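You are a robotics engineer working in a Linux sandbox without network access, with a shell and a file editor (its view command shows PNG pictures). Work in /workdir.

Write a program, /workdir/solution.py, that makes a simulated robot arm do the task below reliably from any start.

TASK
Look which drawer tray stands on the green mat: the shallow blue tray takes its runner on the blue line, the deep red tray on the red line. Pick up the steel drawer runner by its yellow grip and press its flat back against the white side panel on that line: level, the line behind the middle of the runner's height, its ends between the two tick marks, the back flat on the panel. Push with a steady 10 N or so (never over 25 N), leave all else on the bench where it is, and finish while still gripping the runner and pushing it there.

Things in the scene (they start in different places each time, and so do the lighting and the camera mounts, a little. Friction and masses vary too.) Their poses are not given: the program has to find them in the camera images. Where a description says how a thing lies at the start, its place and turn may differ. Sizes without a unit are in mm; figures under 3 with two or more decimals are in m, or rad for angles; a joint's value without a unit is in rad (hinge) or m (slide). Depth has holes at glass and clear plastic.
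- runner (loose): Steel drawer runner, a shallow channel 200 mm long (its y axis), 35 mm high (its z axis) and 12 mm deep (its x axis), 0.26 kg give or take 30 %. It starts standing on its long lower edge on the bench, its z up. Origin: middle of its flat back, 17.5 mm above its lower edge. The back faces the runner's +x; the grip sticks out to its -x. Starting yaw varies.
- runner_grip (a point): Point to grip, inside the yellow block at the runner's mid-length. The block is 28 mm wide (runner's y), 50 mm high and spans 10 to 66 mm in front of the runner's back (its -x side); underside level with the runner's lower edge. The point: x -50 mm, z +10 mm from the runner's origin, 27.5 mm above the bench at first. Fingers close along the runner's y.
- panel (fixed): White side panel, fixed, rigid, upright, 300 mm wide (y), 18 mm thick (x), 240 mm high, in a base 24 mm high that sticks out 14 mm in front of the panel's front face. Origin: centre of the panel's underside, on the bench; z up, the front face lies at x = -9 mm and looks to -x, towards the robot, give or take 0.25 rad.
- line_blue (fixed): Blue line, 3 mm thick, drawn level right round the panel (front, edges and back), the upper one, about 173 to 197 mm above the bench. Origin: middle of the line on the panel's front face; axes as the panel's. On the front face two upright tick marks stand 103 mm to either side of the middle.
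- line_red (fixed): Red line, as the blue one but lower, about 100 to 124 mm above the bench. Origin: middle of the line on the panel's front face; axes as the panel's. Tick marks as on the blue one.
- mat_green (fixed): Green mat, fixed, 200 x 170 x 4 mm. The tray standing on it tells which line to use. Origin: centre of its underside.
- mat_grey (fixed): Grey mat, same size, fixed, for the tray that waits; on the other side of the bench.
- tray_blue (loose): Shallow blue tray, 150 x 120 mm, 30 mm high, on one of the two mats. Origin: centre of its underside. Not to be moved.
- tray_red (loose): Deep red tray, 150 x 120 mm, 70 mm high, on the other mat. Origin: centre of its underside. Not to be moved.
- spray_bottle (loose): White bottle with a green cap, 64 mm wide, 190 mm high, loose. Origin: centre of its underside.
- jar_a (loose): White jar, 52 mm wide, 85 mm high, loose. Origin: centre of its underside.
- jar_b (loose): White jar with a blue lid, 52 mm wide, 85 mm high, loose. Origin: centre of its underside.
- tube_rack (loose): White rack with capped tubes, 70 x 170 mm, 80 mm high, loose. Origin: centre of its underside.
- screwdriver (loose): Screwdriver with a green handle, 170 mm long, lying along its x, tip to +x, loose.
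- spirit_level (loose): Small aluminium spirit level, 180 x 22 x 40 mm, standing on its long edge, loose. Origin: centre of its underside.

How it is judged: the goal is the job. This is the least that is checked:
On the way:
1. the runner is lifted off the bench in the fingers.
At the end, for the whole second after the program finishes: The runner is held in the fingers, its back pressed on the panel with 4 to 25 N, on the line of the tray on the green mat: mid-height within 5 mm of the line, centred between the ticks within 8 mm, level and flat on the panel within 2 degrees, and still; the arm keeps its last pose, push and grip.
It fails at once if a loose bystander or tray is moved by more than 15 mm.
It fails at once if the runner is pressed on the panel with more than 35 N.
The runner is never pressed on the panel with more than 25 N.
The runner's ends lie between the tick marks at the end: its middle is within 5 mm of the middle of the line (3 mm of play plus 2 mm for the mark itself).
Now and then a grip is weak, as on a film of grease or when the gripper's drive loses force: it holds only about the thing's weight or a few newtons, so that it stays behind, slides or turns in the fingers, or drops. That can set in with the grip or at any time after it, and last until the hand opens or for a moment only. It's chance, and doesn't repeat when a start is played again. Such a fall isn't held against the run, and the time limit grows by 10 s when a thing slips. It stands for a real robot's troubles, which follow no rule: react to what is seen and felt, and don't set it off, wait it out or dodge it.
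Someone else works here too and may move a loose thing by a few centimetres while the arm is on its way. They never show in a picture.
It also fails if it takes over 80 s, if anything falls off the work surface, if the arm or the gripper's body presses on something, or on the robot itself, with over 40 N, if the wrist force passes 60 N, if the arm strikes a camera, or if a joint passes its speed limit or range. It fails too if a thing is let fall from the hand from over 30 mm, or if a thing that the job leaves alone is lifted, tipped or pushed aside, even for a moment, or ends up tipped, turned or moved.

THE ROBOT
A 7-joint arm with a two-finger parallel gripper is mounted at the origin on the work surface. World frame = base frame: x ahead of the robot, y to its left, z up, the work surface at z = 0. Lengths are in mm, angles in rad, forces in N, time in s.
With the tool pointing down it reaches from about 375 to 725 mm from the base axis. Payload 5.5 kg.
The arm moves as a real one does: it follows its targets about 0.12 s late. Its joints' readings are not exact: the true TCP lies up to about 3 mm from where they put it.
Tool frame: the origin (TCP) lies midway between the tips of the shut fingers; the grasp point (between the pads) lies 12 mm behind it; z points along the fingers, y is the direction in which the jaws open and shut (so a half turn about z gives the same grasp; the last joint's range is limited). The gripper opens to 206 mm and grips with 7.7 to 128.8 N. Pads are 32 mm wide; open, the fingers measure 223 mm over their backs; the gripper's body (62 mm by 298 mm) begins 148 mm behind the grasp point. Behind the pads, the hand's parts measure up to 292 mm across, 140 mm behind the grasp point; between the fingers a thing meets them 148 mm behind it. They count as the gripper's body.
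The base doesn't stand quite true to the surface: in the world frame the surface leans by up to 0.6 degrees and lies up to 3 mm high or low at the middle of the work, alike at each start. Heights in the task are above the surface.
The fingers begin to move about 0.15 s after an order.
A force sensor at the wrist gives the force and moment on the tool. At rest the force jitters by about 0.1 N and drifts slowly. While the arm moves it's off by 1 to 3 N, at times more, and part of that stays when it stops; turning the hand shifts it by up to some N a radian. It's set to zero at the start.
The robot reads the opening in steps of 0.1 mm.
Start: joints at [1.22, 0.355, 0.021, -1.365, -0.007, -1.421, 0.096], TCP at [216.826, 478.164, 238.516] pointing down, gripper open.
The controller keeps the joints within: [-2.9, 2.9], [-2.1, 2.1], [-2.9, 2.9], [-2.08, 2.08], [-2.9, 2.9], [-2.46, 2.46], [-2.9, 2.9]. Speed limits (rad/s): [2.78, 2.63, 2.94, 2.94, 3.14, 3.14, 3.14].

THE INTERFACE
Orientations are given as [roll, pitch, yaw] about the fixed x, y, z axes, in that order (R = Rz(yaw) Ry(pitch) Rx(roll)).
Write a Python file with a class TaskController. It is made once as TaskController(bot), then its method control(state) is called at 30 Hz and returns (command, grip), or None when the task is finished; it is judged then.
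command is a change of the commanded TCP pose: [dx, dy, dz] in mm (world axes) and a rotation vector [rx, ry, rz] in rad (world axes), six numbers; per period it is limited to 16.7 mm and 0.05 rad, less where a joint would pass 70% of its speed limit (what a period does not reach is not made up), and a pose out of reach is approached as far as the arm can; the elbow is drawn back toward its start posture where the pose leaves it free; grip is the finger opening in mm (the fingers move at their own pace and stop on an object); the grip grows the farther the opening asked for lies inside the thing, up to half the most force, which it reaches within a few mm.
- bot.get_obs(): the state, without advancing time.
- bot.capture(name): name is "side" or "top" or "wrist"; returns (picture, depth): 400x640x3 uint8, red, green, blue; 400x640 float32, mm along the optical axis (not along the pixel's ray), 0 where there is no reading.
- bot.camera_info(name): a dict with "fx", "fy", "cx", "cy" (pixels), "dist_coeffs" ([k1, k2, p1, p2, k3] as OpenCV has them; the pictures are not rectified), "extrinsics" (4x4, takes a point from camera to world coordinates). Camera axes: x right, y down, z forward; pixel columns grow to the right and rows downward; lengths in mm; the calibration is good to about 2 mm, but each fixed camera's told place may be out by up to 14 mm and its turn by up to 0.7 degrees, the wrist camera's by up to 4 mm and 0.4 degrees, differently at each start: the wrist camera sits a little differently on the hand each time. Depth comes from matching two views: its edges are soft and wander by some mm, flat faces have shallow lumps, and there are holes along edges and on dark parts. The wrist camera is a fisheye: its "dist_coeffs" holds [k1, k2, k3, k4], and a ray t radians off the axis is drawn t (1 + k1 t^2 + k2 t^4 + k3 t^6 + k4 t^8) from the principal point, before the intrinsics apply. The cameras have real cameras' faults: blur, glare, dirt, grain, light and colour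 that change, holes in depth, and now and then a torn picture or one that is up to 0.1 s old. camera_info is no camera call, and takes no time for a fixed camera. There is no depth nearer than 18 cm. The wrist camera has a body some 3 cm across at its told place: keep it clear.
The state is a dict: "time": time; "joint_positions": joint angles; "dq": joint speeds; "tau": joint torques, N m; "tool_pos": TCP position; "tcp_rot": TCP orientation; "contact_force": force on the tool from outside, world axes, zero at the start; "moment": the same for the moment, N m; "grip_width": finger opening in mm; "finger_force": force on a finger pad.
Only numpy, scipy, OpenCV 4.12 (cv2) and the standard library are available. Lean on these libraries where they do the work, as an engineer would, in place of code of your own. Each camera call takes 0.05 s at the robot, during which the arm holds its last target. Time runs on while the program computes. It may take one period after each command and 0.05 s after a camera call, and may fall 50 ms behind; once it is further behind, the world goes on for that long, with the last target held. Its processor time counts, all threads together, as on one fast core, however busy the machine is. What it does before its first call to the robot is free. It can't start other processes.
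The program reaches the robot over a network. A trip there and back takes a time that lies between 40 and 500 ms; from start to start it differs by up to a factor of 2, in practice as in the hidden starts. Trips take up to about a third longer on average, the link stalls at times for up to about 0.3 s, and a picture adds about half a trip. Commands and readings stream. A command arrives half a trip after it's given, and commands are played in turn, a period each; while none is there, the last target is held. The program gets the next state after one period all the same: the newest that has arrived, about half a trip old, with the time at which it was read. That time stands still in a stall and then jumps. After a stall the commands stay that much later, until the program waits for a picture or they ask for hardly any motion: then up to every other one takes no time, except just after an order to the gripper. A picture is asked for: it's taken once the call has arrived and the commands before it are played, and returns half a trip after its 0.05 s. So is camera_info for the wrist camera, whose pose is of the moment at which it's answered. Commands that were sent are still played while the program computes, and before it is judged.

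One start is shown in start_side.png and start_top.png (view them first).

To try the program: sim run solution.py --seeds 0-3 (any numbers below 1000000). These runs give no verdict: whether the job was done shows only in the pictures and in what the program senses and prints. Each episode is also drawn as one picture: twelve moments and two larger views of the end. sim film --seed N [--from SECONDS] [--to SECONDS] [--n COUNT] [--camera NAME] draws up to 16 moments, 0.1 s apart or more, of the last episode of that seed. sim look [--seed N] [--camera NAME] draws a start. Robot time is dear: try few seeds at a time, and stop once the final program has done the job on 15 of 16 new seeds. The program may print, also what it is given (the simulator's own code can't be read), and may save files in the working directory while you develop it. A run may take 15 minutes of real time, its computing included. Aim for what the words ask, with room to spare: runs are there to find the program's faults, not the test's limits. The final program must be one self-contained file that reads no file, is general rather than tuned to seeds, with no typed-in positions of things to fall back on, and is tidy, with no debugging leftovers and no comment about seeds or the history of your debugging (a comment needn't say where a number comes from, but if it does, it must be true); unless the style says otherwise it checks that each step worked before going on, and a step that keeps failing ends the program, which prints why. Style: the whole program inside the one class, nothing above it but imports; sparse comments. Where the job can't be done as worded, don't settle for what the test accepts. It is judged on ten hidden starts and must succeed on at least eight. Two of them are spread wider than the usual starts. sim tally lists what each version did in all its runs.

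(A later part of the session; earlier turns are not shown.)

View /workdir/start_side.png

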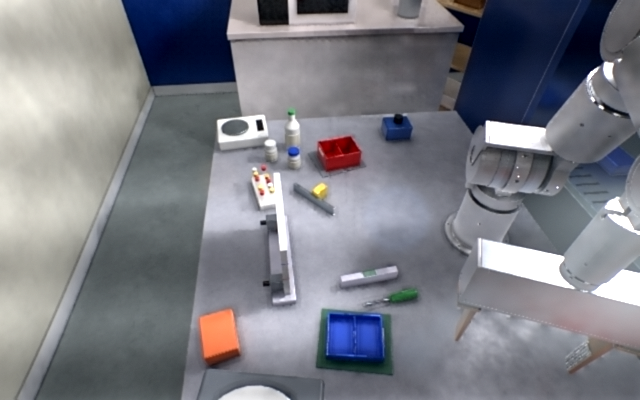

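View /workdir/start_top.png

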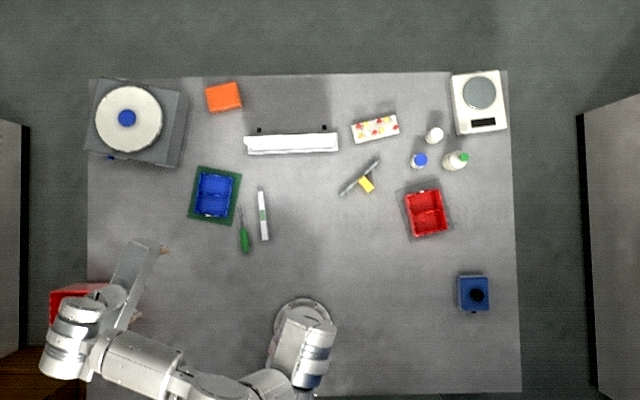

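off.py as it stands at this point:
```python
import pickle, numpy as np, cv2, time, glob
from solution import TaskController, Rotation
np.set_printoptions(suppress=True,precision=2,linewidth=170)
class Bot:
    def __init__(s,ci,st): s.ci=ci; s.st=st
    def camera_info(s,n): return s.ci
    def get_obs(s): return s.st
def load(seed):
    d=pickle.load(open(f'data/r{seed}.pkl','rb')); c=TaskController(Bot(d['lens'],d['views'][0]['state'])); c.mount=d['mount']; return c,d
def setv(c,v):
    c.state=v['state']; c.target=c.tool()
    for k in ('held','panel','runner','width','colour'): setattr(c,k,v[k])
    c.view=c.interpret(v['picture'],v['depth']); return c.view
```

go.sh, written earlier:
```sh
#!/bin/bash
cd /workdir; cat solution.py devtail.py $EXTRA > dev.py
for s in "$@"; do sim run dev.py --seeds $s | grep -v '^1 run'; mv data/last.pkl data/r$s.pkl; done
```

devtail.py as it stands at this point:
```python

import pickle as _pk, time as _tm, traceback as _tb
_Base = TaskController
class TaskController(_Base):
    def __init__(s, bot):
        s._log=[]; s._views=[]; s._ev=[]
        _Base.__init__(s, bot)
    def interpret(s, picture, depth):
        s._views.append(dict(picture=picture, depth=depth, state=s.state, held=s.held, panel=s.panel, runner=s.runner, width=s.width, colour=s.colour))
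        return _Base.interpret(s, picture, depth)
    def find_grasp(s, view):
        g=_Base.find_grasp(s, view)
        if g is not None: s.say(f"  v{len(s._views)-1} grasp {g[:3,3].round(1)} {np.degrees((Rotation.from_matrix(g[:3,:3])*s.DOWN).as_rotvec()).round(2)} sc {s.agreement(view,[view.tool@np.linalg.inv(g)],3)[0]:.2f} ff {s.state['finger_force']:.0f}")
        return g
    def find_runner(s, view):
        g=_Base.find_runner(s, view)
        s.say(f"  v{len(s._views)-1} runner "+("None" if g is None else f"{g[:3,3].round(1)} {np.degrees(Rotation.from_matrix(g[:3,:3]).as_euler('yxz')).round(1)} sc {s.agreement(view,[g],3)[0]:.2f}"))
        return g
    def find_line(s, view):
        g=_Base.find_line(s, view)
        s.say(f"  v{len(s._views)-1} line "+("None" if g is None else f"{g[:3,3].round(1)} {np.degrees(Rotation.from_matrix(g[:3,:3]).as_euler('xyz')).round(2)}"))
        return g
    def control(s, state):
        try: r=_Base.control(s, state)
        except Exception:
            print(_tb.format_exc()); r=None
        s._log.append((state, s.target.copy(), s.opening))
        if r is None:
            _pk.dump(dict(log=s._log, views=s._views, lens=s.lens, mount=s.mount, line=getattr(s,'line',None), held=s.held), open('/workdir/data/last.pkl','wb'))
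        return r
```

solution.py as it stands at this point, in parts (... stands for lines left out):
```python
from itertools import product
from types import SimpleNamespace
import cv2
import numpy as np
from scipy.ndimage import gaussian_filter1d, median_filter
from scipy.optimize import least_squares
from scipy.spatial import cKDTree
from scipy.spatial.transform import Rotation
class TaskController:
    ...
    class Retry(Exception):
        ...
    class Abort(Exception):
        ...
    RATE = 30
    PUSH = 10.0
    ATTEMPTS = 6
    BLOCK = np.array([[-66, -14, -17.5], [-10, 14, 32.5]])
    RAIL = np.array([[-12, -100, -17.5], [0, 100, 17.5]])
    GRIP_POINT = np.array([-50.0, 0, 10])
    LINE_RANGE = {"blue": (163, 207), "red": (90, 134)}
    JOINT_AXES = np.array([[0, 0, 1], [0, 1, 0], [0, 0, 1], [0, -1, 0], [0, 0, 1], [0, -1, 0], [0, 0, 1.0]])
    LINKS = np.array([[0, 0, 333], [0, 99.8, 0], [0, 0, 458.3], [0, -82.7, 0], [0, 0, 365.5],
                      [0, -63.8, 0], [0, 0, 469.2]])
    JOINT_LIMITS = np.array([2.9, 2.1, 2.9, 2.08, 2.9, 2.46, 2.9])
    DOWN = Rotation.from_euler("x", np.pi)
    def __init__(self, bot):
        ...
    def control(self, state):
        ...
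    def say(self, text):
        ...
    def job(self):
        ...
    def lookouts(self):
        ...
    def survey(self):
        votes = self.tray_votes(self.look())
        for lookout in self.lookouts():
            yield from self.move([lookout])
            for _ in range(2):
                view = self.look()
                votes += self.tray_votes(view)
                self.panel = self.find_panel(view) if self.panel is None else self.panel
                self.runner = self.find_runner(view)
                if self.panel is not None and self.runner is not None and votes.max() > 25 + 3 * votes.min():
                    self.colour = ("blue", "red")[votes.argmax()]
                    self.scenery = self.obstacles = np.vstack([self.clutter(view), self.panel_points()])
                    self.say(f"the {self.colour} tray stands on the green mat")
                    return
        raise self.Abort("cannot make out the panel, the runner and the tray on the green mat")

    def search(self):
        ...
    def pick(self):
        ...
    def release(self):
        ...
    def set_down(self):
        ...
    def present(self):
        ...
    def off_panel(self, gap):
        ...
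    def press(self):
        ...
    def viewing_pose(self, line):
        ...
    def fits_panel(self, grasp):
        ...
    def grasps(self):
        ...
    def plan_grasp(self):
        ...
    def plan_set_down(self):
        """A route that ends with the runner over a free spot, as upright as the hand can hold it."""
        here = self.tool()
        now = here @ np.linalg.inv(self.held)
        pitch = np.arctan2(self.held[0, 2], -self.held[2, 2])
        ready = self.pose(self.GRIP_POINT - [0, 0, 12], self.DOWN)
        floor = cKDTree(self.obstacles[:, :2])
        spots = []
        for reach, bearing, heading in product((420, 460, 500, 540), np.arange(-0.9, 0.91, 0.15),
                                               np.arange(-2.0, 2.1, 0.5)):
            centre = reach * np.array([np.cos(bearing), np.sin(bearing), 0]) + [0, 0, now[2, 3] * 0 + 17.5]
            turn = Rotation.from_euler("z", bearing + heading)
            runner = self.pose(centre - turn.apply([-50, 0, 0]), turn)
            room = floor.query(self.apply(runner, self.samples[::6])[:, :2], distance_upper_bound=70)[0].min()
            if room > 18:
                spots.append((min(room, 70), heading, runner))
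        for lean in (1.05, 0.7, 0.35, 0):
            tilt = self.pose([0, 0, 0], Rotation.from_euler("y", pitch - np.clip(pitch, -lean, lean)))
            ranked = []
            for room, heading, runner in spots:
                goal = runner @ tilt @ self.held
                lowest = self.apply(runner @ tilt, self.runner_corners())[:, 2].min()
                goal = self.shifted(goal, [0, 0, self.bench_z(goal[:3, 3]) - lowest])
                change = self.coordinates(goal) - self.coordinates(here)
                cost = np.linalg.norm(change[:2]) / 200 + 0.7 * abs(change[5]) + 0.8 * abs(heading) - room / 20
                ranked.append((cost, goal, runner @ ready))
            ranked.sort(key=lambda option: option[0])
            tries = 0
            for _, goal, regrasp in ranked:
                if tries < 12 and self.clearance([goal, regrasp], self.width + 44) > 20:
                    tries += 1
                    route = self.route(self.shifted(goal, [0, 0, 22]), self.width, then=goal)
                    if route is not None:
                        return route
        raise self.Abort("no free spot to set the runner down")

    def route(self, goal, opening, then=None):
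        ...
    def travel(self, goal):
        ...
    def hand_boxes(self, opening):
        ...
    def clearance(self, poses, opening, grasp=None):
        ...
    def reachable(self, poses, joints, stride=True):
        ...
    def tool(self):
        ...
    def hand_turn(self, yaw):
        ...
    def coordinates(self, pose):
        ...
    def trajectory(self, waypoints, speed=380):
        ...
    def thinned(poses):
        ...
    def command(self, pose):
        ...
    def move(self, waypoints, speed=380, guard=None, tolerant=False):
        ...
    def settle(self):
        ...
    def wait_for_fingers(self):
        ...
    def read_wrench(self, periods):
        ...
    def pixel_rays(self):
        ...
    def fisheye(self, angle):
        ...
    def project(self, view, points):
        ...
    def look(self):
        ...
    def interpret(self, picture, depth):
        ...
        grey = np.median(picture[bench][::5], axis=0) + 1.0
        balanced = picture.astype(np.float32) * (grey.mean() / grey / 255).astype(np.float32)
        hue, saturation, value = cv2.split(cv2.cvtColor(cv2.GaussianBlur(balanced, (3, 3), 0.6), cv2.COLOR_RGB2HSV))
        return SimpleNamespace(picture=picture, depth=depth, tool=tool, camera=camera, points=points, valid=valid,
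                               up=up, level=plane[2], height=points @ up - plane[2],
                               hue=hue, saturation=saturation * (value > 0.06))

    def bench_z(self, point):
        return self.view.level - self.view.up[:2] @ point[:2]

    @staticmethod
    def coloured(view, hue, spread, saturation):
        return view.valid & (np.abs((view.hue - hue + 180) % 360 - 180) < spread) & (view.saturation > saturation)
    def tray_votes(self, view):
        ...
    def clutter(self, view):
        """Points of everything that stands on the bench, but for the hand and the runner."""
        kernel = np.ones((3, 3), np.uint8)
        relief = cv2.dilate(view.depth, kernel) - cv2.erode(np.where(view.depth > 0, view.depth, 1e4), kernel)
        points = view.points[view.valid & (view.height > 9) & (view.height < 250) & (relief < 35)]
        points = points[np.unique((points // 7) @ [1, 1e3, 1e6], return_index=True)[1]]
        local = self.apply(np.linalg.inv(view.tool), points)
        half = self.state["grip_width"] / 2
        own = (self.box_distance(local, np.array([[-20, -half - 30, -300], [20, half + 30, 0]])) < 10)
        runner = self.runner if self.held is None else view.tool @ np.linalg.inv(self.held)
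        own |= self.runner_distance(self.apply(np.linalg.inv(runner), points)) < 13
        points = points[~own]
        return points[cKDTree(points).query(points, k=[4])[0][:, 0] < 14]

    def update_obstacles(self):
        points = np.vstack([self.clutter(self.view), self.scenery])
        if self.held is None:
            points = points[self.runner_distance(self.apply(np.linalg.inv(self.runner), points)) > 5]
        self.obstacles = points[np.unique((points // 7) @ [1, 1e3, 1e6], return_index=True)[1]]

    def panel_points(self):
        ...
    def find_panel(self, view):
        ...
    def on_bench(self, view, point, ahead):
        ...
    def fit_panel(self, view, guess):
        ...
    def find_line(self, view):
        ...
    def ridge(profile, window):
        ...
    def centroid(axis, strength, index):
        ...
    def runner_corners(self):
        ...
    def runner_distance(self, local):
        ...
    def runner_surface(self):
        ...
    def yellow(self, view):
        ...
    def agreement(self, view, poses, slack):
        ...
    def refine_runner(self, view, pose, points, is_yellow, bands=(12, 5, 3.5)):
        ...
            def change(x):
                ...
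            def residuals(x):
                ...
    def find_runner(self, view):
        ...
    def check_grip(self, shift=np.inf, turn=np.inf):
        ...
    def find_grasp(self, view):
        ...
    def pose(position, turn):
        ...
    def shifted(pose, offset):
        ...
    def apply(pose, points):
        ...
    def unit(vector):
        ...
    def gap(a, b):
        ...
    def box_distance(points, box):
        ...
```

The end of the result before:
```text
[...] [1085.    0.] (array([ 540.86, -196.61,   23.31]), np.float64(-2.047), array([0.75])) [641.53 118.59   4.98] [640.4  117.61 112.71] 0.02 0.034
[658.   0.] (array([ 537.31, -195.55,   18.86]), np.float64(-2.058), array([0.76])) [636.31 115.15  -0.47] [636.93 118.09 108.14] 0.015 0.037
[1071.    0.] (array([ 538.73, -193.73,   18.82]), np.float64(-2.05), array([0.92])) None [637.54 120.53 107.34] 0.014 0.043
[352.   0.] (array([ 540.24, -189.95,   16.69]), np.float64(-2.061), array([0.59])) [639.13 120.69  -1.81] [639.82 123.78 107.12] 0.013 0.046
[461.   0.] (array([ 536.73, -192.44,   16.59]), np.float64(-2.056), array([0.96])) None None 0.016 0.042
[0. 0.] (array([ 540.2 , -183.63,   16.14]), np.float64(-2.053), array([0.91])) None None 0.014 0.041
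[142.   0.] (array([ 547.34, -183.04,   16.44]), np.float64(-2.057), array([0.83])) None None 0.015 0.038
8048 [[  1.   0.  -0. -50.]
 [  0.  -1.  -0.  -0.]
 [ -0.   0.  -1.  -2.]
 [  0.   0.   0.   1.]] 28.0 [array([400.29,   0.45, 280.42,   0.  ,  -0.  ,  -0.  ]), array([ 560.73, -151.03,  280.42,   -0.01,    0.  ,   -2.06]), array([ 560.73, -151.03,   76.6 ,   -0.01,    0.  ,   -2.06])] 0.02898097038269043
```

```bash
cd /workdir; ./go.sh 11; cat > pl.py <<'E'
from off import *
import sys
c,d=load(sys.argv[1]);L=d['line'];R=L[:3,:3];n=int(sys.argv[2]);k=int(sys.argv[3])
for st,t,o in d['log'][-n::k]:
    c.state=st;T=c.tool()
    print('%.2f'%st['time'],R.T@(t[:3,3]-L[:3,3]),R.T@(T[:3,3]-L[:3,3]),np.degrees(R.T@Rotation.from_matrix(T[:3,:3]@(L@d['held'])[:3,:3].T).as_rotvec()),'F',R.T@st['contact_force'],'M',1000*R.T@st['moment'],st['grip_width'],round(st['finger_force']))
E
python3 pl.py 11 330 6
```

```text
seed 11: ran (12.12 s, 0.23 s of it while the program computed)
  peaks (forces smoothed over 0.04 s; joint_speed as a share of its limit): {'wrist_N': 2.11, 'joint_speed': 0.35}
  printed:
    [  4.9 s]   v1 runner [ 538.6 -194.1   18.2] [-3.000e-01  1.000e-01 -1.175e+02] sc 0.79
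    [  4.9 s] the blue tray stands on the green mat
    [ 10.6 s]   v2 runner [ 544.6 -181.7   16.8] [   0.3   -0.4 -118. ] sc 1.00
    [ 10.6 s] the runner is not where it was: planning again
    [ 10.6 s] giving up: no clear way to grip the runner
seed 11 drawn, picture: /workdir/pics/film_4_11.png
Traceback (most recent call last):
  File "/workdir/pl.py", line 3, in <module>
    c,d=load(sys.argv[1]);L=d['line'];R=L[:3,:3];n=int(sys.argv[2]);k=int(sys.argv[3])
                                        ~^^^^^^^
TypeError: 'NoneType' object is not subscriptable
```

```bash
cd /workdir; cat > t2.py <<'E'
from off import *
c,d=load(11);V=d['views']
v=setv(c,V[1]);c.runner=c.find_runner(v);c.panel=c.find_panel(v);c.scenery=np.vstack([c.clutter(v),c.panel_points()])
P=c.panel;v=setv(c,V[2]);c.panel=P;c.runner=c.find_runner(v);c.update_obstacles()
g=c.grasps()[0][1];goal=c.runner@g
print(c.clearance([goal],72),c.clearance([c.target],72))
L=c.apply(np.linalg.inv(goal),c.obstacles)
D=np.array([c.box_distance(L,b) for b in c.hand_boxes(72)]);i=np.argsort(D.min(0))[:8];print(L[i],D.argmin(0)[i],D.min(0)[i])
cv2.imwrite('m.png',cv2.resize(np.vstack([v.picture[...,::-1],cv2.applyColorMap(np.uint8(np.clip(v.height+10,0,127)*2*(v.depth>0)),cv2.COLORMAP_TURBO)])[:,120:520],None,fx=3,fy=3,interpolation=0))
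E
python3 t2.py
```

View /workdir/m.png

```text
-2.3011568320436027 40.0
[[   1.51   44.7    -3.22]
 [  12.26   48.65    0.79]
 [ -49.36   55.68    1.27]
 [ -53.94   58.04    1.75]
 [-113.03   23.67 -224.05]
 [-117.43    6.21 -224.16]
 [-121.32   19.21 -224.9 ]
 [-112.91   23.56 -212.05]] [0 0 0 0 5 5 5 5] [-2.3   1.83 33.53 38.59 62.42 66.01 68.92 69.94]
```

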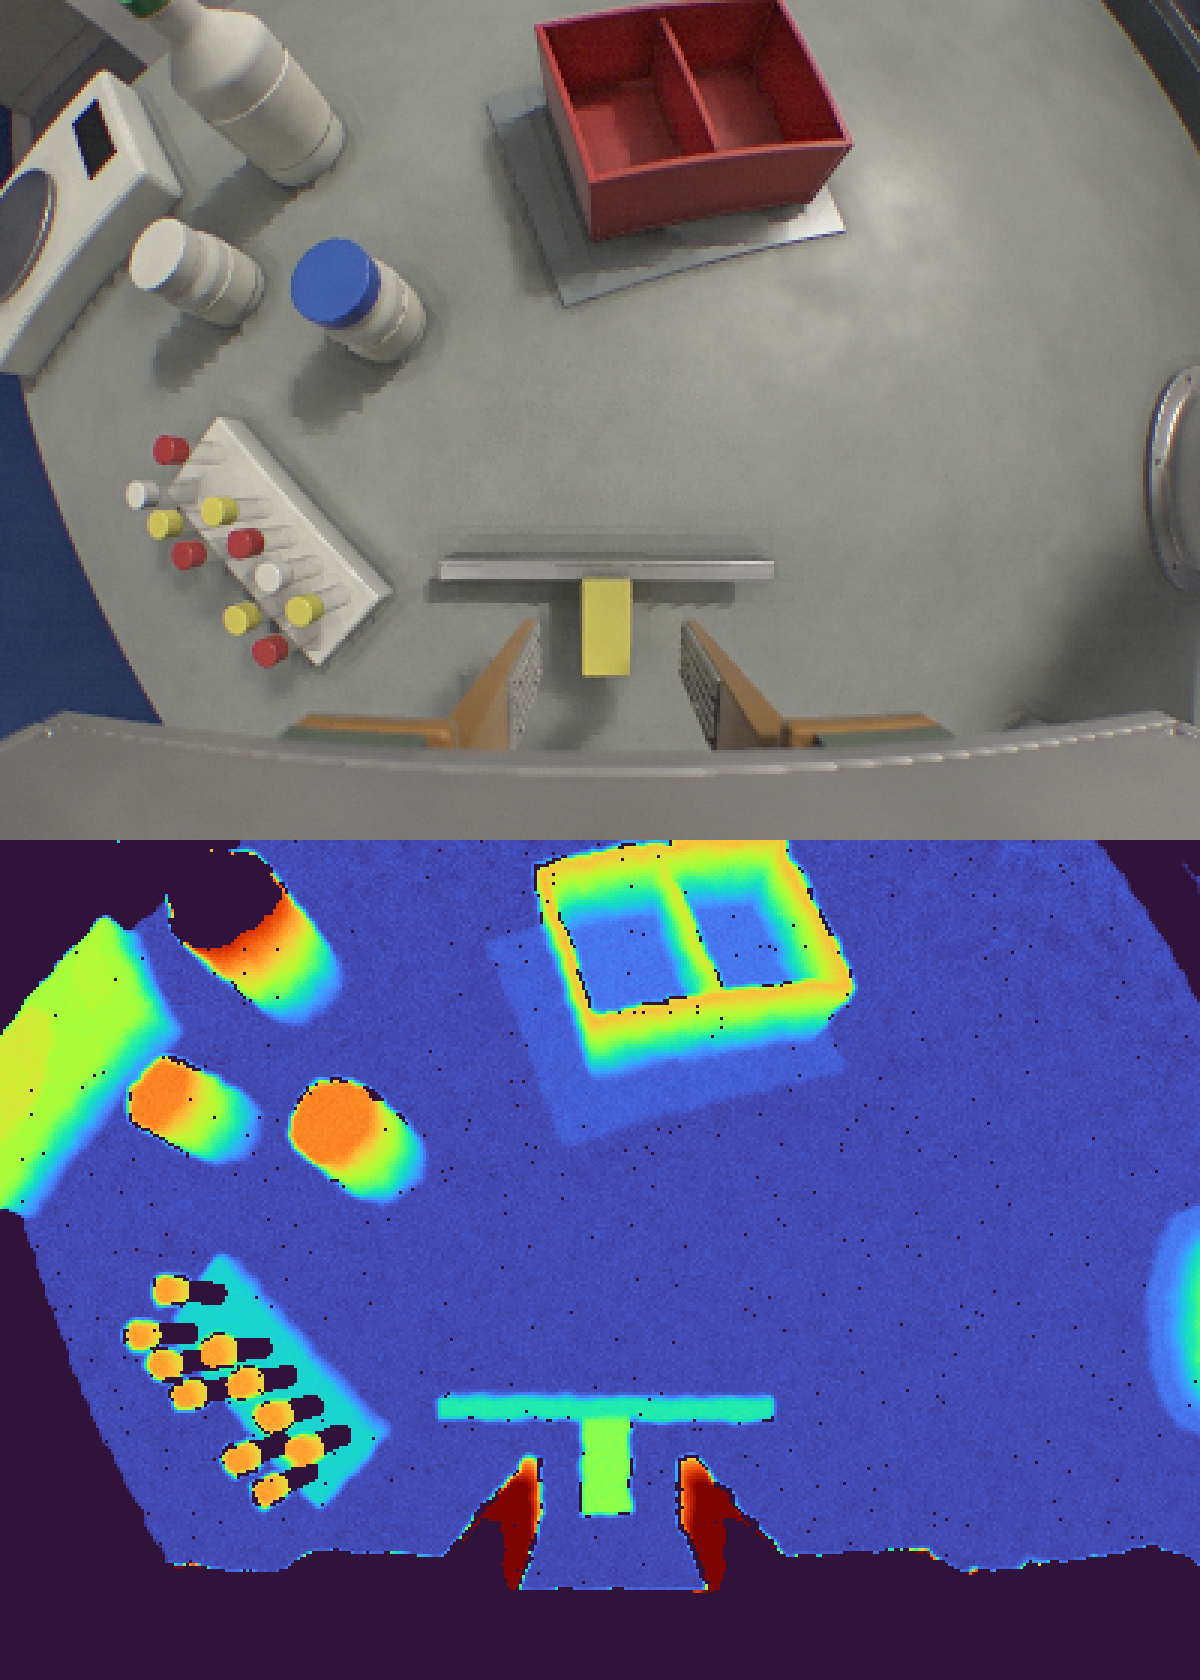

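```bash
cd /workdir; cat > t3.py <<'E'
from off import *
o=[]
for f in sorted(glob.glob('data/p_*.pkl')):
    log,V=pickle.load(open(f,'rb'))
    c=TaskController(Bot(V[1][1],V[1][4]))
    for n,ci,im,d,st in V[1:]:
        P=c.apply(c.mount,c.rays*d[:280,:,None]);ok=(d[:280]>0)&(P[...,2]<15)&(abs(P[...,0])<40)&(abs(P[...,1])<140);Q=P[ok]
        out=[]
        for s in (1,-1):
            q=Q[(Q[:,1]*s>90)&(Q[:,1]*s<125)&(Q[:,2]>-55)&(Q[:,2]<-10)]
            mid=q[abs(q[:,0]-np.mean(q[:,0]))<9]
            out+=[*np.percentile(q[:,0],[3,97]),np.median(mid[:,1]),np.percentile(Q[Q[:,1]*s>90][:,2],98)]
        print(np.array(out),st['grip_width'])
    img=np.zeros((500,1900,3),np.uint8)
    for p in Q:
        cv2.circle(img,(int(700+p[1]*5),int(420+p[2]*5)),1,(255,255,255));cv2.circle(img,(int(1650+p[0]*5),int(420+p[2]*5)),1,(0,255,255) if p[1]>0 else (255,255,0))
    cv2.line(img,(0,420),(1900,420),(0,0,255));cv2.line(img,(1650,0),(1650,500),(0,0,255));o.append(img)
cv2.imwrite('m.png',np.vstack(o))
E
python3 t3.py
```

View /workdir/m.png

```text
[ -18.98   12.63  104.25   -1.73  -17.17   12.44 -101.76    0.8 ] 205.653
[ -21.07   13.    104.06   -4.26  -18.22   12.75 -101.83   -5.89] 205.653
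[ -17.64   12.6   104.31   -2.67  -15.93   12.58 -102.     -8.03] 205.653
[ -15.57   12.6   103.83   -1.36  -15.67   12.48 -101.91   -5.37] 205.653
[ -18.29   12.38  103.83   -0.13  -23.77   12.53 -101.74   -6.38] 205.653
[ -16.72   12.69  104.07   -1.61  -16.45   12.39 -102.15   -3.46] 205.653
[ -16.42   12.41  103.83    0.81  -18.23   12.55 -101.85    0.08] 205.653
[ -19.26   12.69  104.06    1.18  -17.14   12.7  -101.69   -5.87] 205.653
[ -18.5    11.16  104.71   -1.49  -19.43   12.36 -101.49   -1.88] 205.653
[ -19.65   10.87  104.44    0.33  -16.93   12.16 -101.76   -3.09] 205.653
[ -19.42   11.12  104.34   -3.32  -20.39   12.27 -101.54   -4.37] 205.653
[ -22.4    10.99  104.66   -3.54  -17.96   12.3  -101.47   -2.63] 205.653
[ -20.69   11.13  104.64   -2.79  -16.89   12.11 -101.58    0.48] 205.653
[ -22.87   10.96  104.5    -1.23  -18.64   11.83 -101.59   -4.79] 205.653
[ -18.35   11.25  104.73   -1.68  -20.52   12.   -101.7    -3.76] 205.653
[ -20.22   10.88  104.55   -5.44  -20.05   12.14 -101.43   -5.44] 205.653
```

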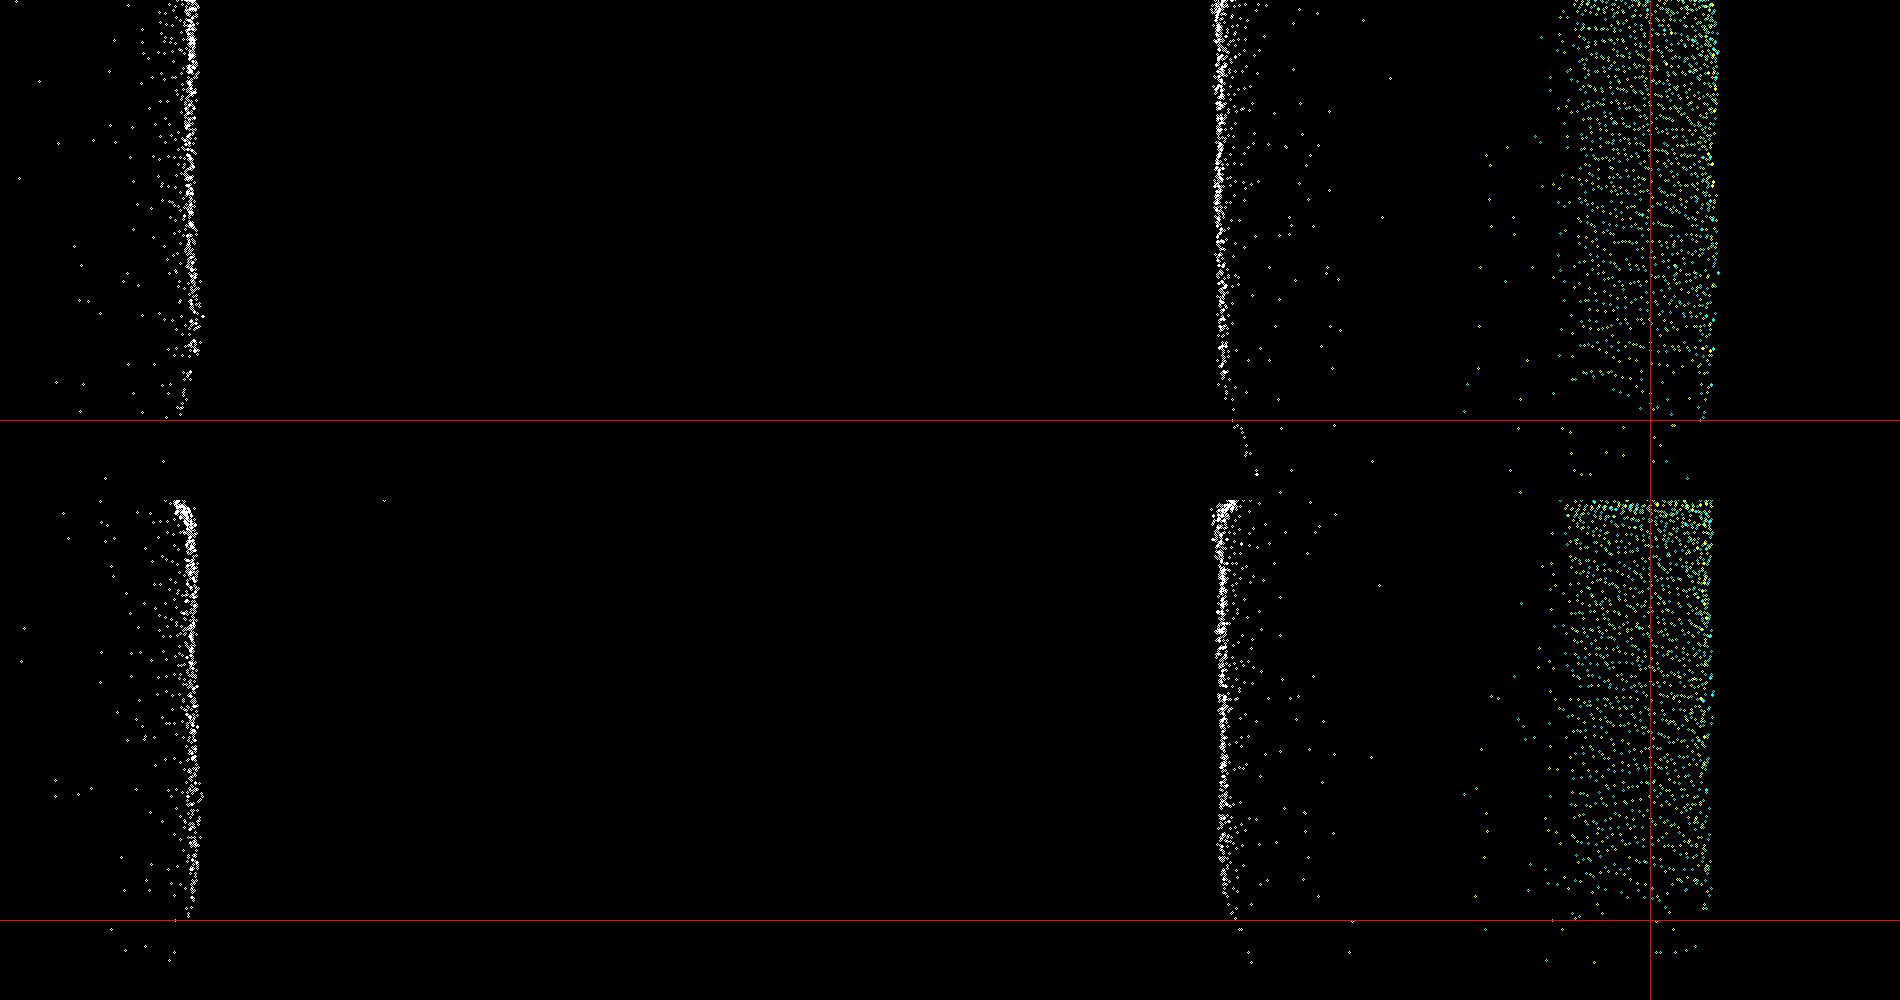

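```bash
cd /workdir; python3 - <<'E'
s=open('solution.py').read()
a=s.index('        kernel = np.ones((3, 3), np.uint8)\n        relief');b=s.index('        return points[cKDTree(points).query(points, k=[4])')
s=s[:a]+'''        raised = view.valid & (view.height > 9) & (view.height < 250)
        half = self.state["grip_width"] / 2
        runner = self.runner if self.held is None else view.tool @ np.linalg.inv(self.held)
        local = np.abs(self.apply(np.linalg.inv(view.tool), view.points) + [0, 0, 150])
        own = (local < [30, half + 45, 155]).all(axis=2)
        own[raised] |= self.runner_distance(self.apply(np.linalg.inv(runner), view.points[raised])) < 6
        # Depth edges are soft: they leave stray points between a thing and what lies behind it.
        kernel = np.ones((3, 3), np.uint8)
        relief = cv2.dilate(view.depth, kernel) - cv2.erode(np.where(view.depth > 0, view.depth, 1e4), kernel)
        own = cv2.dilate(own.astype(np.uint8), kernel, iterations=4)
        points = self.sparse(view.points[raised & (own == 0) & (relief < 35)])
'''+s[b:]
s=s.replace('''        self.obstacles = points[np.unique((points // 7) @ [1, 1e3, 1e6], return_index=True)[1]]
''','''        self.obstacles = self.sparse(points)

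    @staticmethod
    def sparse(points):
        return points[np.unique((points // 8) @ [1, 1e3, 1e6], return_index=True)[1]]
''')
s=s.replace('''        votes = self.tray_votes(self.look())
''','''        votes = self.tray_votes(self.look())
        self.calibrate_mount(self.view)
''')
s=s.replace('''    def bench_z(''','''    def calibrate_mount(self, view):
        """Corrects the camera's place on the hand by where it sees the pads of the open fingers."""
        local = self.apply(self.mount, self.rays * view.depth[..., None])[view.depth > 0]
        half, offsets = self.state["grip_width"] / 2, []
        for side in (1, -1):
            pad = local[(np.abs(local - [0, side * half, -32]) < [30, 12, 22]).all(axis=1)]
            if len(pad) < 100:
                return
            offsets.append([np.percentile(pad[:, 0], 97) - 15, np.median(pad[:, 1]) - side * half])
        self.mount[:2, 3] -= np.clip(np.mean(offsets, axis=0), -6, 6)

    def bench_z(''')
s=s.replace("+ [0, 0, now[2, 3] * 0 + 17.5]","").replace("np.sin(bearing), 0]) \n","np.sin(bearing), 0])\n").replace("        now = here @ np.linalg.inv(self.held)\n","")
open('solution.py','w').write(s)
E
sed -i 's/^from off.*/&/' pl.py; sed -i "s/^import pickle as _pk/np.set_printoptions(suppress=True)\n&/" devtail.py; ./go.sh 11;python3 pl.py 11 330 6
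```

```text
seed 11: ran (33.7 s, 0.73 s of it while the program computed)
  peaks (forces smoothed over 0.04 s; joint_speed as a share of its limit): {'wrist_N': 10.06, 'joint_speed': 0.35}
  printed:
    [  4.9 s]   v1 runner [ 541.8 -192.7   18.1] [  -0.3    0.1 -117.5] sc 0.79
    [  4.9 s] the blue tray stands on the green mat
    [ 10.6 s]   v2 runner [ 544.3 -185.2   16.7] [   0.2   -0.4 -117.8] sc 1.00
    [ 17.0 s]   v3 grasp [-50.2   1.5  -1.8] [ 0.05 -0.37  0.04] sc 1.00 ff 64
    [ 17.0 s] runner lifted
    [ 22.1 s]   v4 grasp [-50.    1.   -1.9] [-0.   -0.52  0.06] sc 1.00 ff 64
    [ 22.1 s]   v4 line [641.6 122.4 175.6] [ -0.27  -0.04 -13.74]
    [ 22.6 s]   v5 grasp [-50.   -0.1  -2. ] [ 0.03 -0.62  0.1 ] sc 1.00 ff 64
    [ 22.6 s]   v5 line [641.6 122.5 175.5] [ -0.26  -0.02 -13.7 ]
seed 11 drawn, picture: /workdir/pics/film_5_11.png
19.31 [-184.31 -124.18  -58.19] [-170.99 -219.9  -109.1 ] [  0.7    1.01 -84.23] F [ 0.91  1.49 -2.22] M [ 55.23 -33.04  -3.46] 27.782999999999998 64
19.52 [-189.42  -86.17  -37.98] [-179.88 -184.52  -91.37] [  0.39   1.09 -70.18] F [-1.4   0.88 -3.07] M [ 56.3   83.41 -10.7 ] 27.782999999999998 64
19.70 [-193.87  -52.99  -20.34] [-183.58 -150.9   -73.3 ] [  0.42   0.91 -57.28] F [-0.56  1.4  -2.7 ] M [98.64 39.79 -6.99] 27.782999999999998 64
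19.92 [-197.29  -27.5    -6.79] [-189.02 -108.34  -50.63] [  0.34   0.73 -40.91] F [-0.89  1.15 -2.51] M [108.37  91.49  10.11] 27.782999999999998 64
20.08 [-199.48  -11.21    1.87] [-192.91  -77.5   -34.27] [  0.26   0.6  -29.1 ] F [-2.    0.78 -3.32] M [123.61 125.49  24.27] 27.782999999999998 64
20.30 [-200.48   -3.77    5.83] [-197.14  -43.45  -16.05] [  0.17   0.45 -16.11] F [-1.33  1.   -2.32] M [127.93 154.88  15.7 ] 27.782999999999998 64
20.52 [-200.67   -2.38    6.57] [-199.53  -18.88   -0.91] [ 0.23  0.12 -6.87] F [-1.59  1.46 -2.32] M [ 86.24 173.8   11.34] 27.782999999999998 64
20.73 [-200.67   -2.38    6.57] [-201.23   -5.27    6.51] [ 0.18  0.04 -1.84] F [-1.64  0.83 -3.04] M [ 14.36 164.97  26.75] 27.782999999999998 64
20.93 [-200.67   -2.38    6.57] [-201.27   -0.67    7.1 ] [ 0.01  0.16 -0.08] F [-1.67  1.08 -2.86] M [103.85 165.64  18.28] 27.782999999999998 64
21.12 [-200.67   -2.38    6.57] [-199.5    -3.86    6.98] [-0.24  0.09 -0.12] F [-1.14  0.78 -2.7 ] M [-60.3   97.14   8.07] 27.782999999999998 64
21.32 [-200.67   -2.38    6.57] [-200.19   -2.54    7.03] [-0.1   0.17 -0.15] F [-1.11  0.77 -2.76] M [ 35.45 155.33  11.5 ] 27.782999999999998 64
21.51 [-200.67   -2.38    6.57] [-200.4    -2.22    7.01] [-0.06  0.2  -0.17] F [-1.14  0.74 -2.84] M [ 19.4  162.36   3.28] 27.782999999999998 64
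22.75 [-195.76   -2.29    6.22] [-200.53   -1.99    6.99] [-0.04  0.22 -0.19] F [-1.05  0.89 -2.94] M [ 24.47 149.43  24.91] 27.782999999999998 64
22.97 [-172.22   -1.84    4.54] [-200.57   -1.94    6.97] [-0.03  0.22 -0.16] F [-1.02  0.8  -2.8 ] M [-13.28 133.82  11.45] 27.782999999999998 64
23.15 [-134.55   -1.12    1.86] [-197.19   -2.25    6.84] [-0.03  0.26 -0.11] F [-1.67 -0.4  -2.45] M [-126.18  229.92  -12.03] 27.782999999999998 64
23.35 [-99.54  -0.45  -0.64] [-177.04    2.19    5.42] [0.11 0.24 0.22] F [-2.23  1.96 -2.27] M [ 50.37 290.14  18.61] 27.782999999999998 64
23.57 [-81.85  -0.11  -1.9 ] [-136.63    2.97    1.98] [ 0.23  0.24 -0.03] F [-0.41  1.03 -3.18] M [ 2.31 95.62 10.08] 27.782999999999998 64
23.74 [-75.28  -0.07  -2.03] [-111.33    0.25   -0.17] [ 0.1   0.16 -0.28] F [-2.05  0.92 -3.4 ] M [-76.64 285.82   0.12] 27.782999999999998 64
23.97 [-63.9   -0.07  -2.03] [-83.64   1.39  -1.76] [ 0.15 -0.03 -0.22] F [ 1.03  0.74 -3.03] M [ 33.63 -79.02  17.99] 27.782999999999998 64
24.18 [-58.06  -0.07  -2.03] [-78.52   0.12  -2.21] [-0.03  0.08 -0.  ] F [-2.46  0.81 -3.1 ] M [ -5.84 281.11   6.2 ] 27.782999999999998 64
24.37 [-57.97  -0.07  -2.03] [-67.19   0.8   -0.86] [ 0.03 -0.09  0.05] F [-1.64  1.3  -3.17] M [ 21.35 143.71  11.04] 27.782999999999998 64
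24.55 [-57.97  -0.07  -2.03] [-57.81   0.69  -1.68] [ 0.06 -0.1  -0.06] F [-0.46  0.58 -3.09] M [-31.98  38.46   1.67] 27.782999999999998 64
24.77 [-57.97  -0.07  -2.03] [-57.66   0.45  -2.18] [ 0.01 -0.01  0.05] F [-1.46  0.42 -2.9 ] M [ 23.72 158.42   9.03] 27.782999999999998 64
24.98 [-57.97  -0.07  -2.03] [-56.98  -1.77  -1.95] [-0.11 -0.07 -0.06] F [-1.43  0.45 -3.12] M [ -6.87 154.61  16.74] 27.782999999999998 64
25.15 [-57.97  -0.07  -2.03] [-56.96  -1.42  -1.31] [-0.09 -0.13 -0.06] F [-0.94  0.36 -3.36] M [ 24.97 184.39  11.74] 27.782999999999998 64
25.36 [-57.97  -0.07  -2.03] [-57.49   0.31  -1.01] [ 0.01 -0.14  0.02] F [-1.21  0.1  -3.1 ] M [ 39.69 175.99   0.2 ] 27.782999999999998 64
25.56 [-57.97  -0.07  -2.03] [-58.03   0.12  -1.63] [-0.03 -0.04  0.01] F [-1.24  0.06 -2.94] M [ 14.75 165.38   0.95] 27.782999999999998 64
26.19 [-57.97  -0.07  -2.03] [-57.91   0.24  -1.62] [-0.01 -0.05 -0.01] F [-1.22  0.33 -2.52] M [ 15.97 181.22  -4.05] 27.782999999999998 64
26.43 [-57.97  -0.07  -2.03] [-57.91   0.26  -1.62] [-0.01 -0.05 -0.  ] F [-1.1   0.29 -2.62] M [ 25.45 154.23   2.41] 27.782999999999998 64
26.64 [-57.44  -0.07  -2.03] [-57.91   0.19  -1.61] [-0.01 -0.05  0.01] F [-0.99  0.05 -2.5 ] M [-12.42 146.01   2.47] 27.782999999999998 64
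26.83 [-56.64  -0.07  -2.03] [-57.83   0.28  -1.49] [ 0.01 -0.07 -0.01] F [-0.96  0.2  -2.61] M [  9.67 170.02   6.28] 27.782999999999998 64
27.05 [-55.84  -0.07  -2.03] [-57.14   0.56  -1.7 ] [ 0.02 -0.08  0.01] F [-1.28  0.22 -2.8 ] M [ 10.33 177.63  13.37] 27.782999999999998 64
27.25 [-55.04  -0.07  -2.03] [-56.42   0.39  -1.63] [ 0.01 -0.07 -0.  ] F [-0.89  0.48 -2.78] M [ 14.18 172.74  12.62] 27.782999999999998 64
27.45 [-54.24  -0.07  -2.03] [-55.79   0.32  -1.64] [ 0.   -0.06 -0.  ] F [-1.09  0.88 -2.96] M [  7.35 156.63  -4.03] 27.782999999999998 64
27.63 [-53.77  -0.07  -2.03] [-55.04   0.33  -1.61] [ 0.   -0.06 -0.  ] F [-1.03  0.07 -2.86] M [ 14.41 173.18 -10.05] 27.782999999999998 64
27.85 [-53.47  -0.07  -2.03] [-54.23   0.39  -1.63] [ 0.   -0.06  0.01] F [-1.08  0.4  -3.09] M [ 25.94 165.65   7.65] 27.782999999999998 64
28.02 [-53.17  -0.07  -2.03] [-53.72   0.4   -1.63] [ 0.   -0.06  0.  ] F [-1.28  0.6  -2.99] M [ 22.86 161.89  -5.76] 27.782999999999998 64
28.21 [-52.87  -0.07  -2.03] [-53.43   0.13  -1.63] [-0.   -0.05 -0.02] F [-1.31  0.64 -2.78] M [ 18.1  174.59   2.16] 27.782999999999998 64
28.44 [-52.57  -0.07  -2.03] [-53.04   0.2   -1.6 ] [ 0.   -0.06 -0.01] F [-1.23  0.65 -2.98] M [ 15.28 165.24  13.54] 27.782999999999998 64
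28.64 [-52.27  -0.07  -2.03] [-52.86   0.44  -1.62] [ 0.   -0.06  0.01] F [-1.56  0.83 -2.75] M [ 13.34 165.23   5.35] 27.782999999999998 64
28.85 [-51.97  -0.07  -2.03] [-52.53   0.34  -1.62] [ 0.   -0.06  0.  ] F [-1.56  0.62 -2.77] M [ 18.42 175.13  30.12] 27.782999999999998 64
29.04 [-51.67  -0.07  -2.03] [-52.19   0.27  -1.62] [ 0.   -0.06 -0.01] F [-1.39  0.71 -2.86] M [ 17.1  170.43  12.89] 27.782999999999998 64
29.24 [-51.37  -0.07  -2.03] [-51.9    0.22  -1.63] [ 0.   -0.05 -0.02] F [-1.93  0.71 -2.65] M [ 34.14 264.76 -26.13] 27.782999999999998 64
29.45 [-51.07  -0.07  -2.03] [-51.78   0.18  -1.7 ] [-0.   -0.02 -0.03] F [-3.41  0.79 -2.38] M [  59.35  735.57 -145.94] 27.782999999999998 64
29.61 [-50.77  -0.07  -2.03] [-51.77   0.28  -1.74] [-0.02 -0.02 -0.02] F [-4.12 -0.01 -2.42] M [-142.63  961.13 -255.17] 27.782999999999998 64
29.83 [-50.47  -0.07  -2.03] [-51.66   0.37  -1.78] [-0.02  0.01 -0.02] F [-6.76  0.23 -1.93] M [-178.83 1770.39 -518.24] 27.782999999999998 64
30.02 [-50.17  -0.07  -2.03] [-51.58   0.41  -1.82] [-0.01  0.03 -0.04] F [-8.32  0.47 -1.41] M [-140.52 2088.44 -590.87] 27.782999999999998 64
30.22 [-49.87  -0.07  -2.03] [-51.54   0.43  -1.88] [-0.02  0.06 -0.04] F [-8.98  0.33 -1.33] M [-122.87 2380.89 -693.76] 27.782999999999998 64
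30.44 [-49.82  -0.07  -2.03] [-51.49   0.47  -1.96] [-0.02  0.09 -0.05] F [-10.18   0.38  -1.08] M [-149.42 2690.55 -776.  ] 27.782999999999998 64
30.64 [-49.82  -0.07  -2.03] [-51.45   0.49  -2.01] [-0.03  0.11 -0.06] F [-10.85   0.59  -0.86] M [-162.36 2932.9  -860.27] 27.782999999999998 64
30.84 [-49.82  -0.07  -2.03] [-51.43   0.5   -2.05] [-0.02  0.12 -0.07] F [-11.09   1.14  -0.94] M [ -27.39 3016.25 -855.25] 27.782999999999998 64
31.02 [-49.82  -0.07  -2.03] [-51.42   0.5   -2.03] [-0.01  0.13 -0.07] F [-11.24   1.46  -0.79] M [  77.92 3080.89 -846.96] 27.782999999999998 64
31.22 [-49.82  -0.07  -2.03] [-51.41   0.49  -2.05] [-0.    0.13 -0.08] F [-11.26   1.76  -0.87] M [ 205.58 3092.51 -833.38] 27.782999999999998 64
31.44 [-49.82  -0.07  -2.03] [-51.4    0.45  -2.07] [ 0.    0.13 -0.09] F [-11.33   2.09  -1.3 ] M [ 303.49 3125.8  -814.96] 27.782999999999998 64
31.65 [-49.82  -0.07  -2.03] [-51.43   0.44  -2.09] [-0.01  0.13 -0.08] F [-10.46   0.94  -1.71] M [  22.58 2868.52 -818.54] 27.782999999999998 64
```

```bash
cd /workdir; cat > x1.py <<'E'

_B2=TaskController
class TaskController(_B2):
    def press(s):
        f0,m0=yield from s.read_wrench(15)
        R=s.line[:3,:3];n=R[:,0]
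        def wr(): return R.T@(s.state['contact_force']-f0),1000*R.T@(s.state['moment']-m0)
        for i in range(400):
            if -wr()[0][0]>5:break
            yield s.command(s.shifted(s.target,n*(4 if i<30 else 1.5)/30))
        for ax,seq in ((2,(0,.1,.1,.1,-.3,-.1,-.1,-.1,.3)),(1,(0,.4,.4,.4,-1.2,-.4,-.4,-.4,1.2))):
          tot=0
          for a in seq:
            tot+=a
            for i in range(12):
                C=s.target@np.linalg.inv(s.held)
                e=np.zeros(3);e[ax]=np.radians(a)/12
                yield s.command(C@s.pose([0,0,0],Rotation.from_rotvec(e))@s.held)
            for i in range(30):
                yield s.command(s.shifted(s.target,n*(10+wr()[0][0])/5.5/40))
            F,M=np.mean([wr()],0);f,m=yield from s.read_wrench(6);F=R.T@(f-f0);M=1000*R.T@(m-m0)
            print(ax,round(tot,1),F.round(1),M.round(),'y',round((50*F[1]-M[2])/F[0],1),'z',round((M[1]+50*F[2])/F[0],1))
        s.look()
E
EXTRA=x1.py ./go.sh 2
```

```text
seed 2: ran (58.88 s, 0.65 s of it while the program computed)
  peaks (forces smoothed over 0.04 s; joint_speed as a share of its limit): {'wrist_N': 20.52, 'joint_speed': 0.41}; upsets: ['runner was moved 19 mm at 5.8 s']
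  printed:
    [  4.6 s]   v1 runner [535.2 -67.7  20.4] [ 0.1 -0.1 51.8] sc 1.00
    [  4.6 s] the red tray stands on the green mat
    [  7.8 s]   v2 runner [553.6 -74.5  19. ] [-0.  -0.1 51.9] sc 1.00
    [  7.8 s] the runner is not where it was: planning again
    [  9.5 s]   v3 runner [553.8 -74.7  18.8] [-0.  -0.1 52.2] sc 1.00
    [ 14.2 s]   v4 grasp [-50.3  -0.5  -1.9] [-0.02 -0.06 -0.01] sc 1.00 ff 64
    [ 14.2 s] runner lifted
    [ 19.9 s]   v5 grasp [-50.3   0.5  -1.9] [ 0.03 -0.06  0.1 ] sc 1.00 ff 64
    [ 19.9 s]   v5 line [627.2 107.6 116.1] [ -0.11  -0.06 -12.07]
    [ 20.3 s]   v6 grasp [-50.4  -0.9  -1.9] [ 0.08 -0.12  0.12] sc 1.00 ff 64
    [ 20.3 s]   v6 line [627.3 107.6 116. ] [ -0.11  -0.08 -12.05]
    2 0 [-8.3 -0.4  1.9] [   1. 2450.  -46.] y -3.4 z -305.4
    2 0.1 [-10.4  -0.8   2.3] [-104. 3003. -153.] y -10.7 z -300.8
    2 0.2 [-11.2  -0.7   2.6] [-144. 3151. -292.] y -23.1 z -293.8
    2 0.3 [-12.3  -0.8   2.4] [-211. 3500. -457.] y -34.0 z -294.5
    2 0.0 [-12.   -1.1   2.2] [-275. 3446.   51.] y 8.7 z -295.4
    2 -0.1 [-11.7  -1.2   1.6] [-281. 3374.  378.] y 37.2 z -294.4
    2 -0.2 [-11.5  -1.    0.9] [-210. 3326.  711.] y 65.9 z -292.3
    2 -0.3 [-11.9  -0.7   0.4] [-100. 3447. 1004.] y 87.6 z -292.3
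    2 0.0 [-8.7  0.4  0.6] [ 240. 2471.  604.] y 67.5 z -288.3
    1 0 [-8.7  0.4  0.6] [ 235. 2459.  575.] y 63.9 z -285.9
    1 0.4 [-7.8  0.1  1.6] [  63. 2076.  135.] y 16.5 z -277.4
    1 0.8 [-10.5   1.9   1. ] [ 503. 2863.    9.] y -8.1 z -276.8
    1 1.2 [-11.2   2.3   0.9] [ 602. 3132.  -65.] y -16.1 z -282.9
    1 0.0 [-6.5 -1.4 -0.2] [-401. 1865.    4.] y 11.0 z -283.9
    1 -0.4 [-7.3 -0.4 -1.1] [-209. 2394.  -25.] y -0.8 z -320.8
    1 -0.8 [-8.8 -0.5 -0.8] [-157. 2806.  -33.] y -1.1 z -315.9
    1 -1.2 [-9.5 -0.5 -0.4] [-129. 3045.  -39.] y -1.5 z -319.5
    1 0.0 [-17.8   2.1  -0.1] [ 673. 5569. -349.] y -25.6 z -312.6
seed 2 drawn, picture: /workdir/pics/film_6_2.png
```

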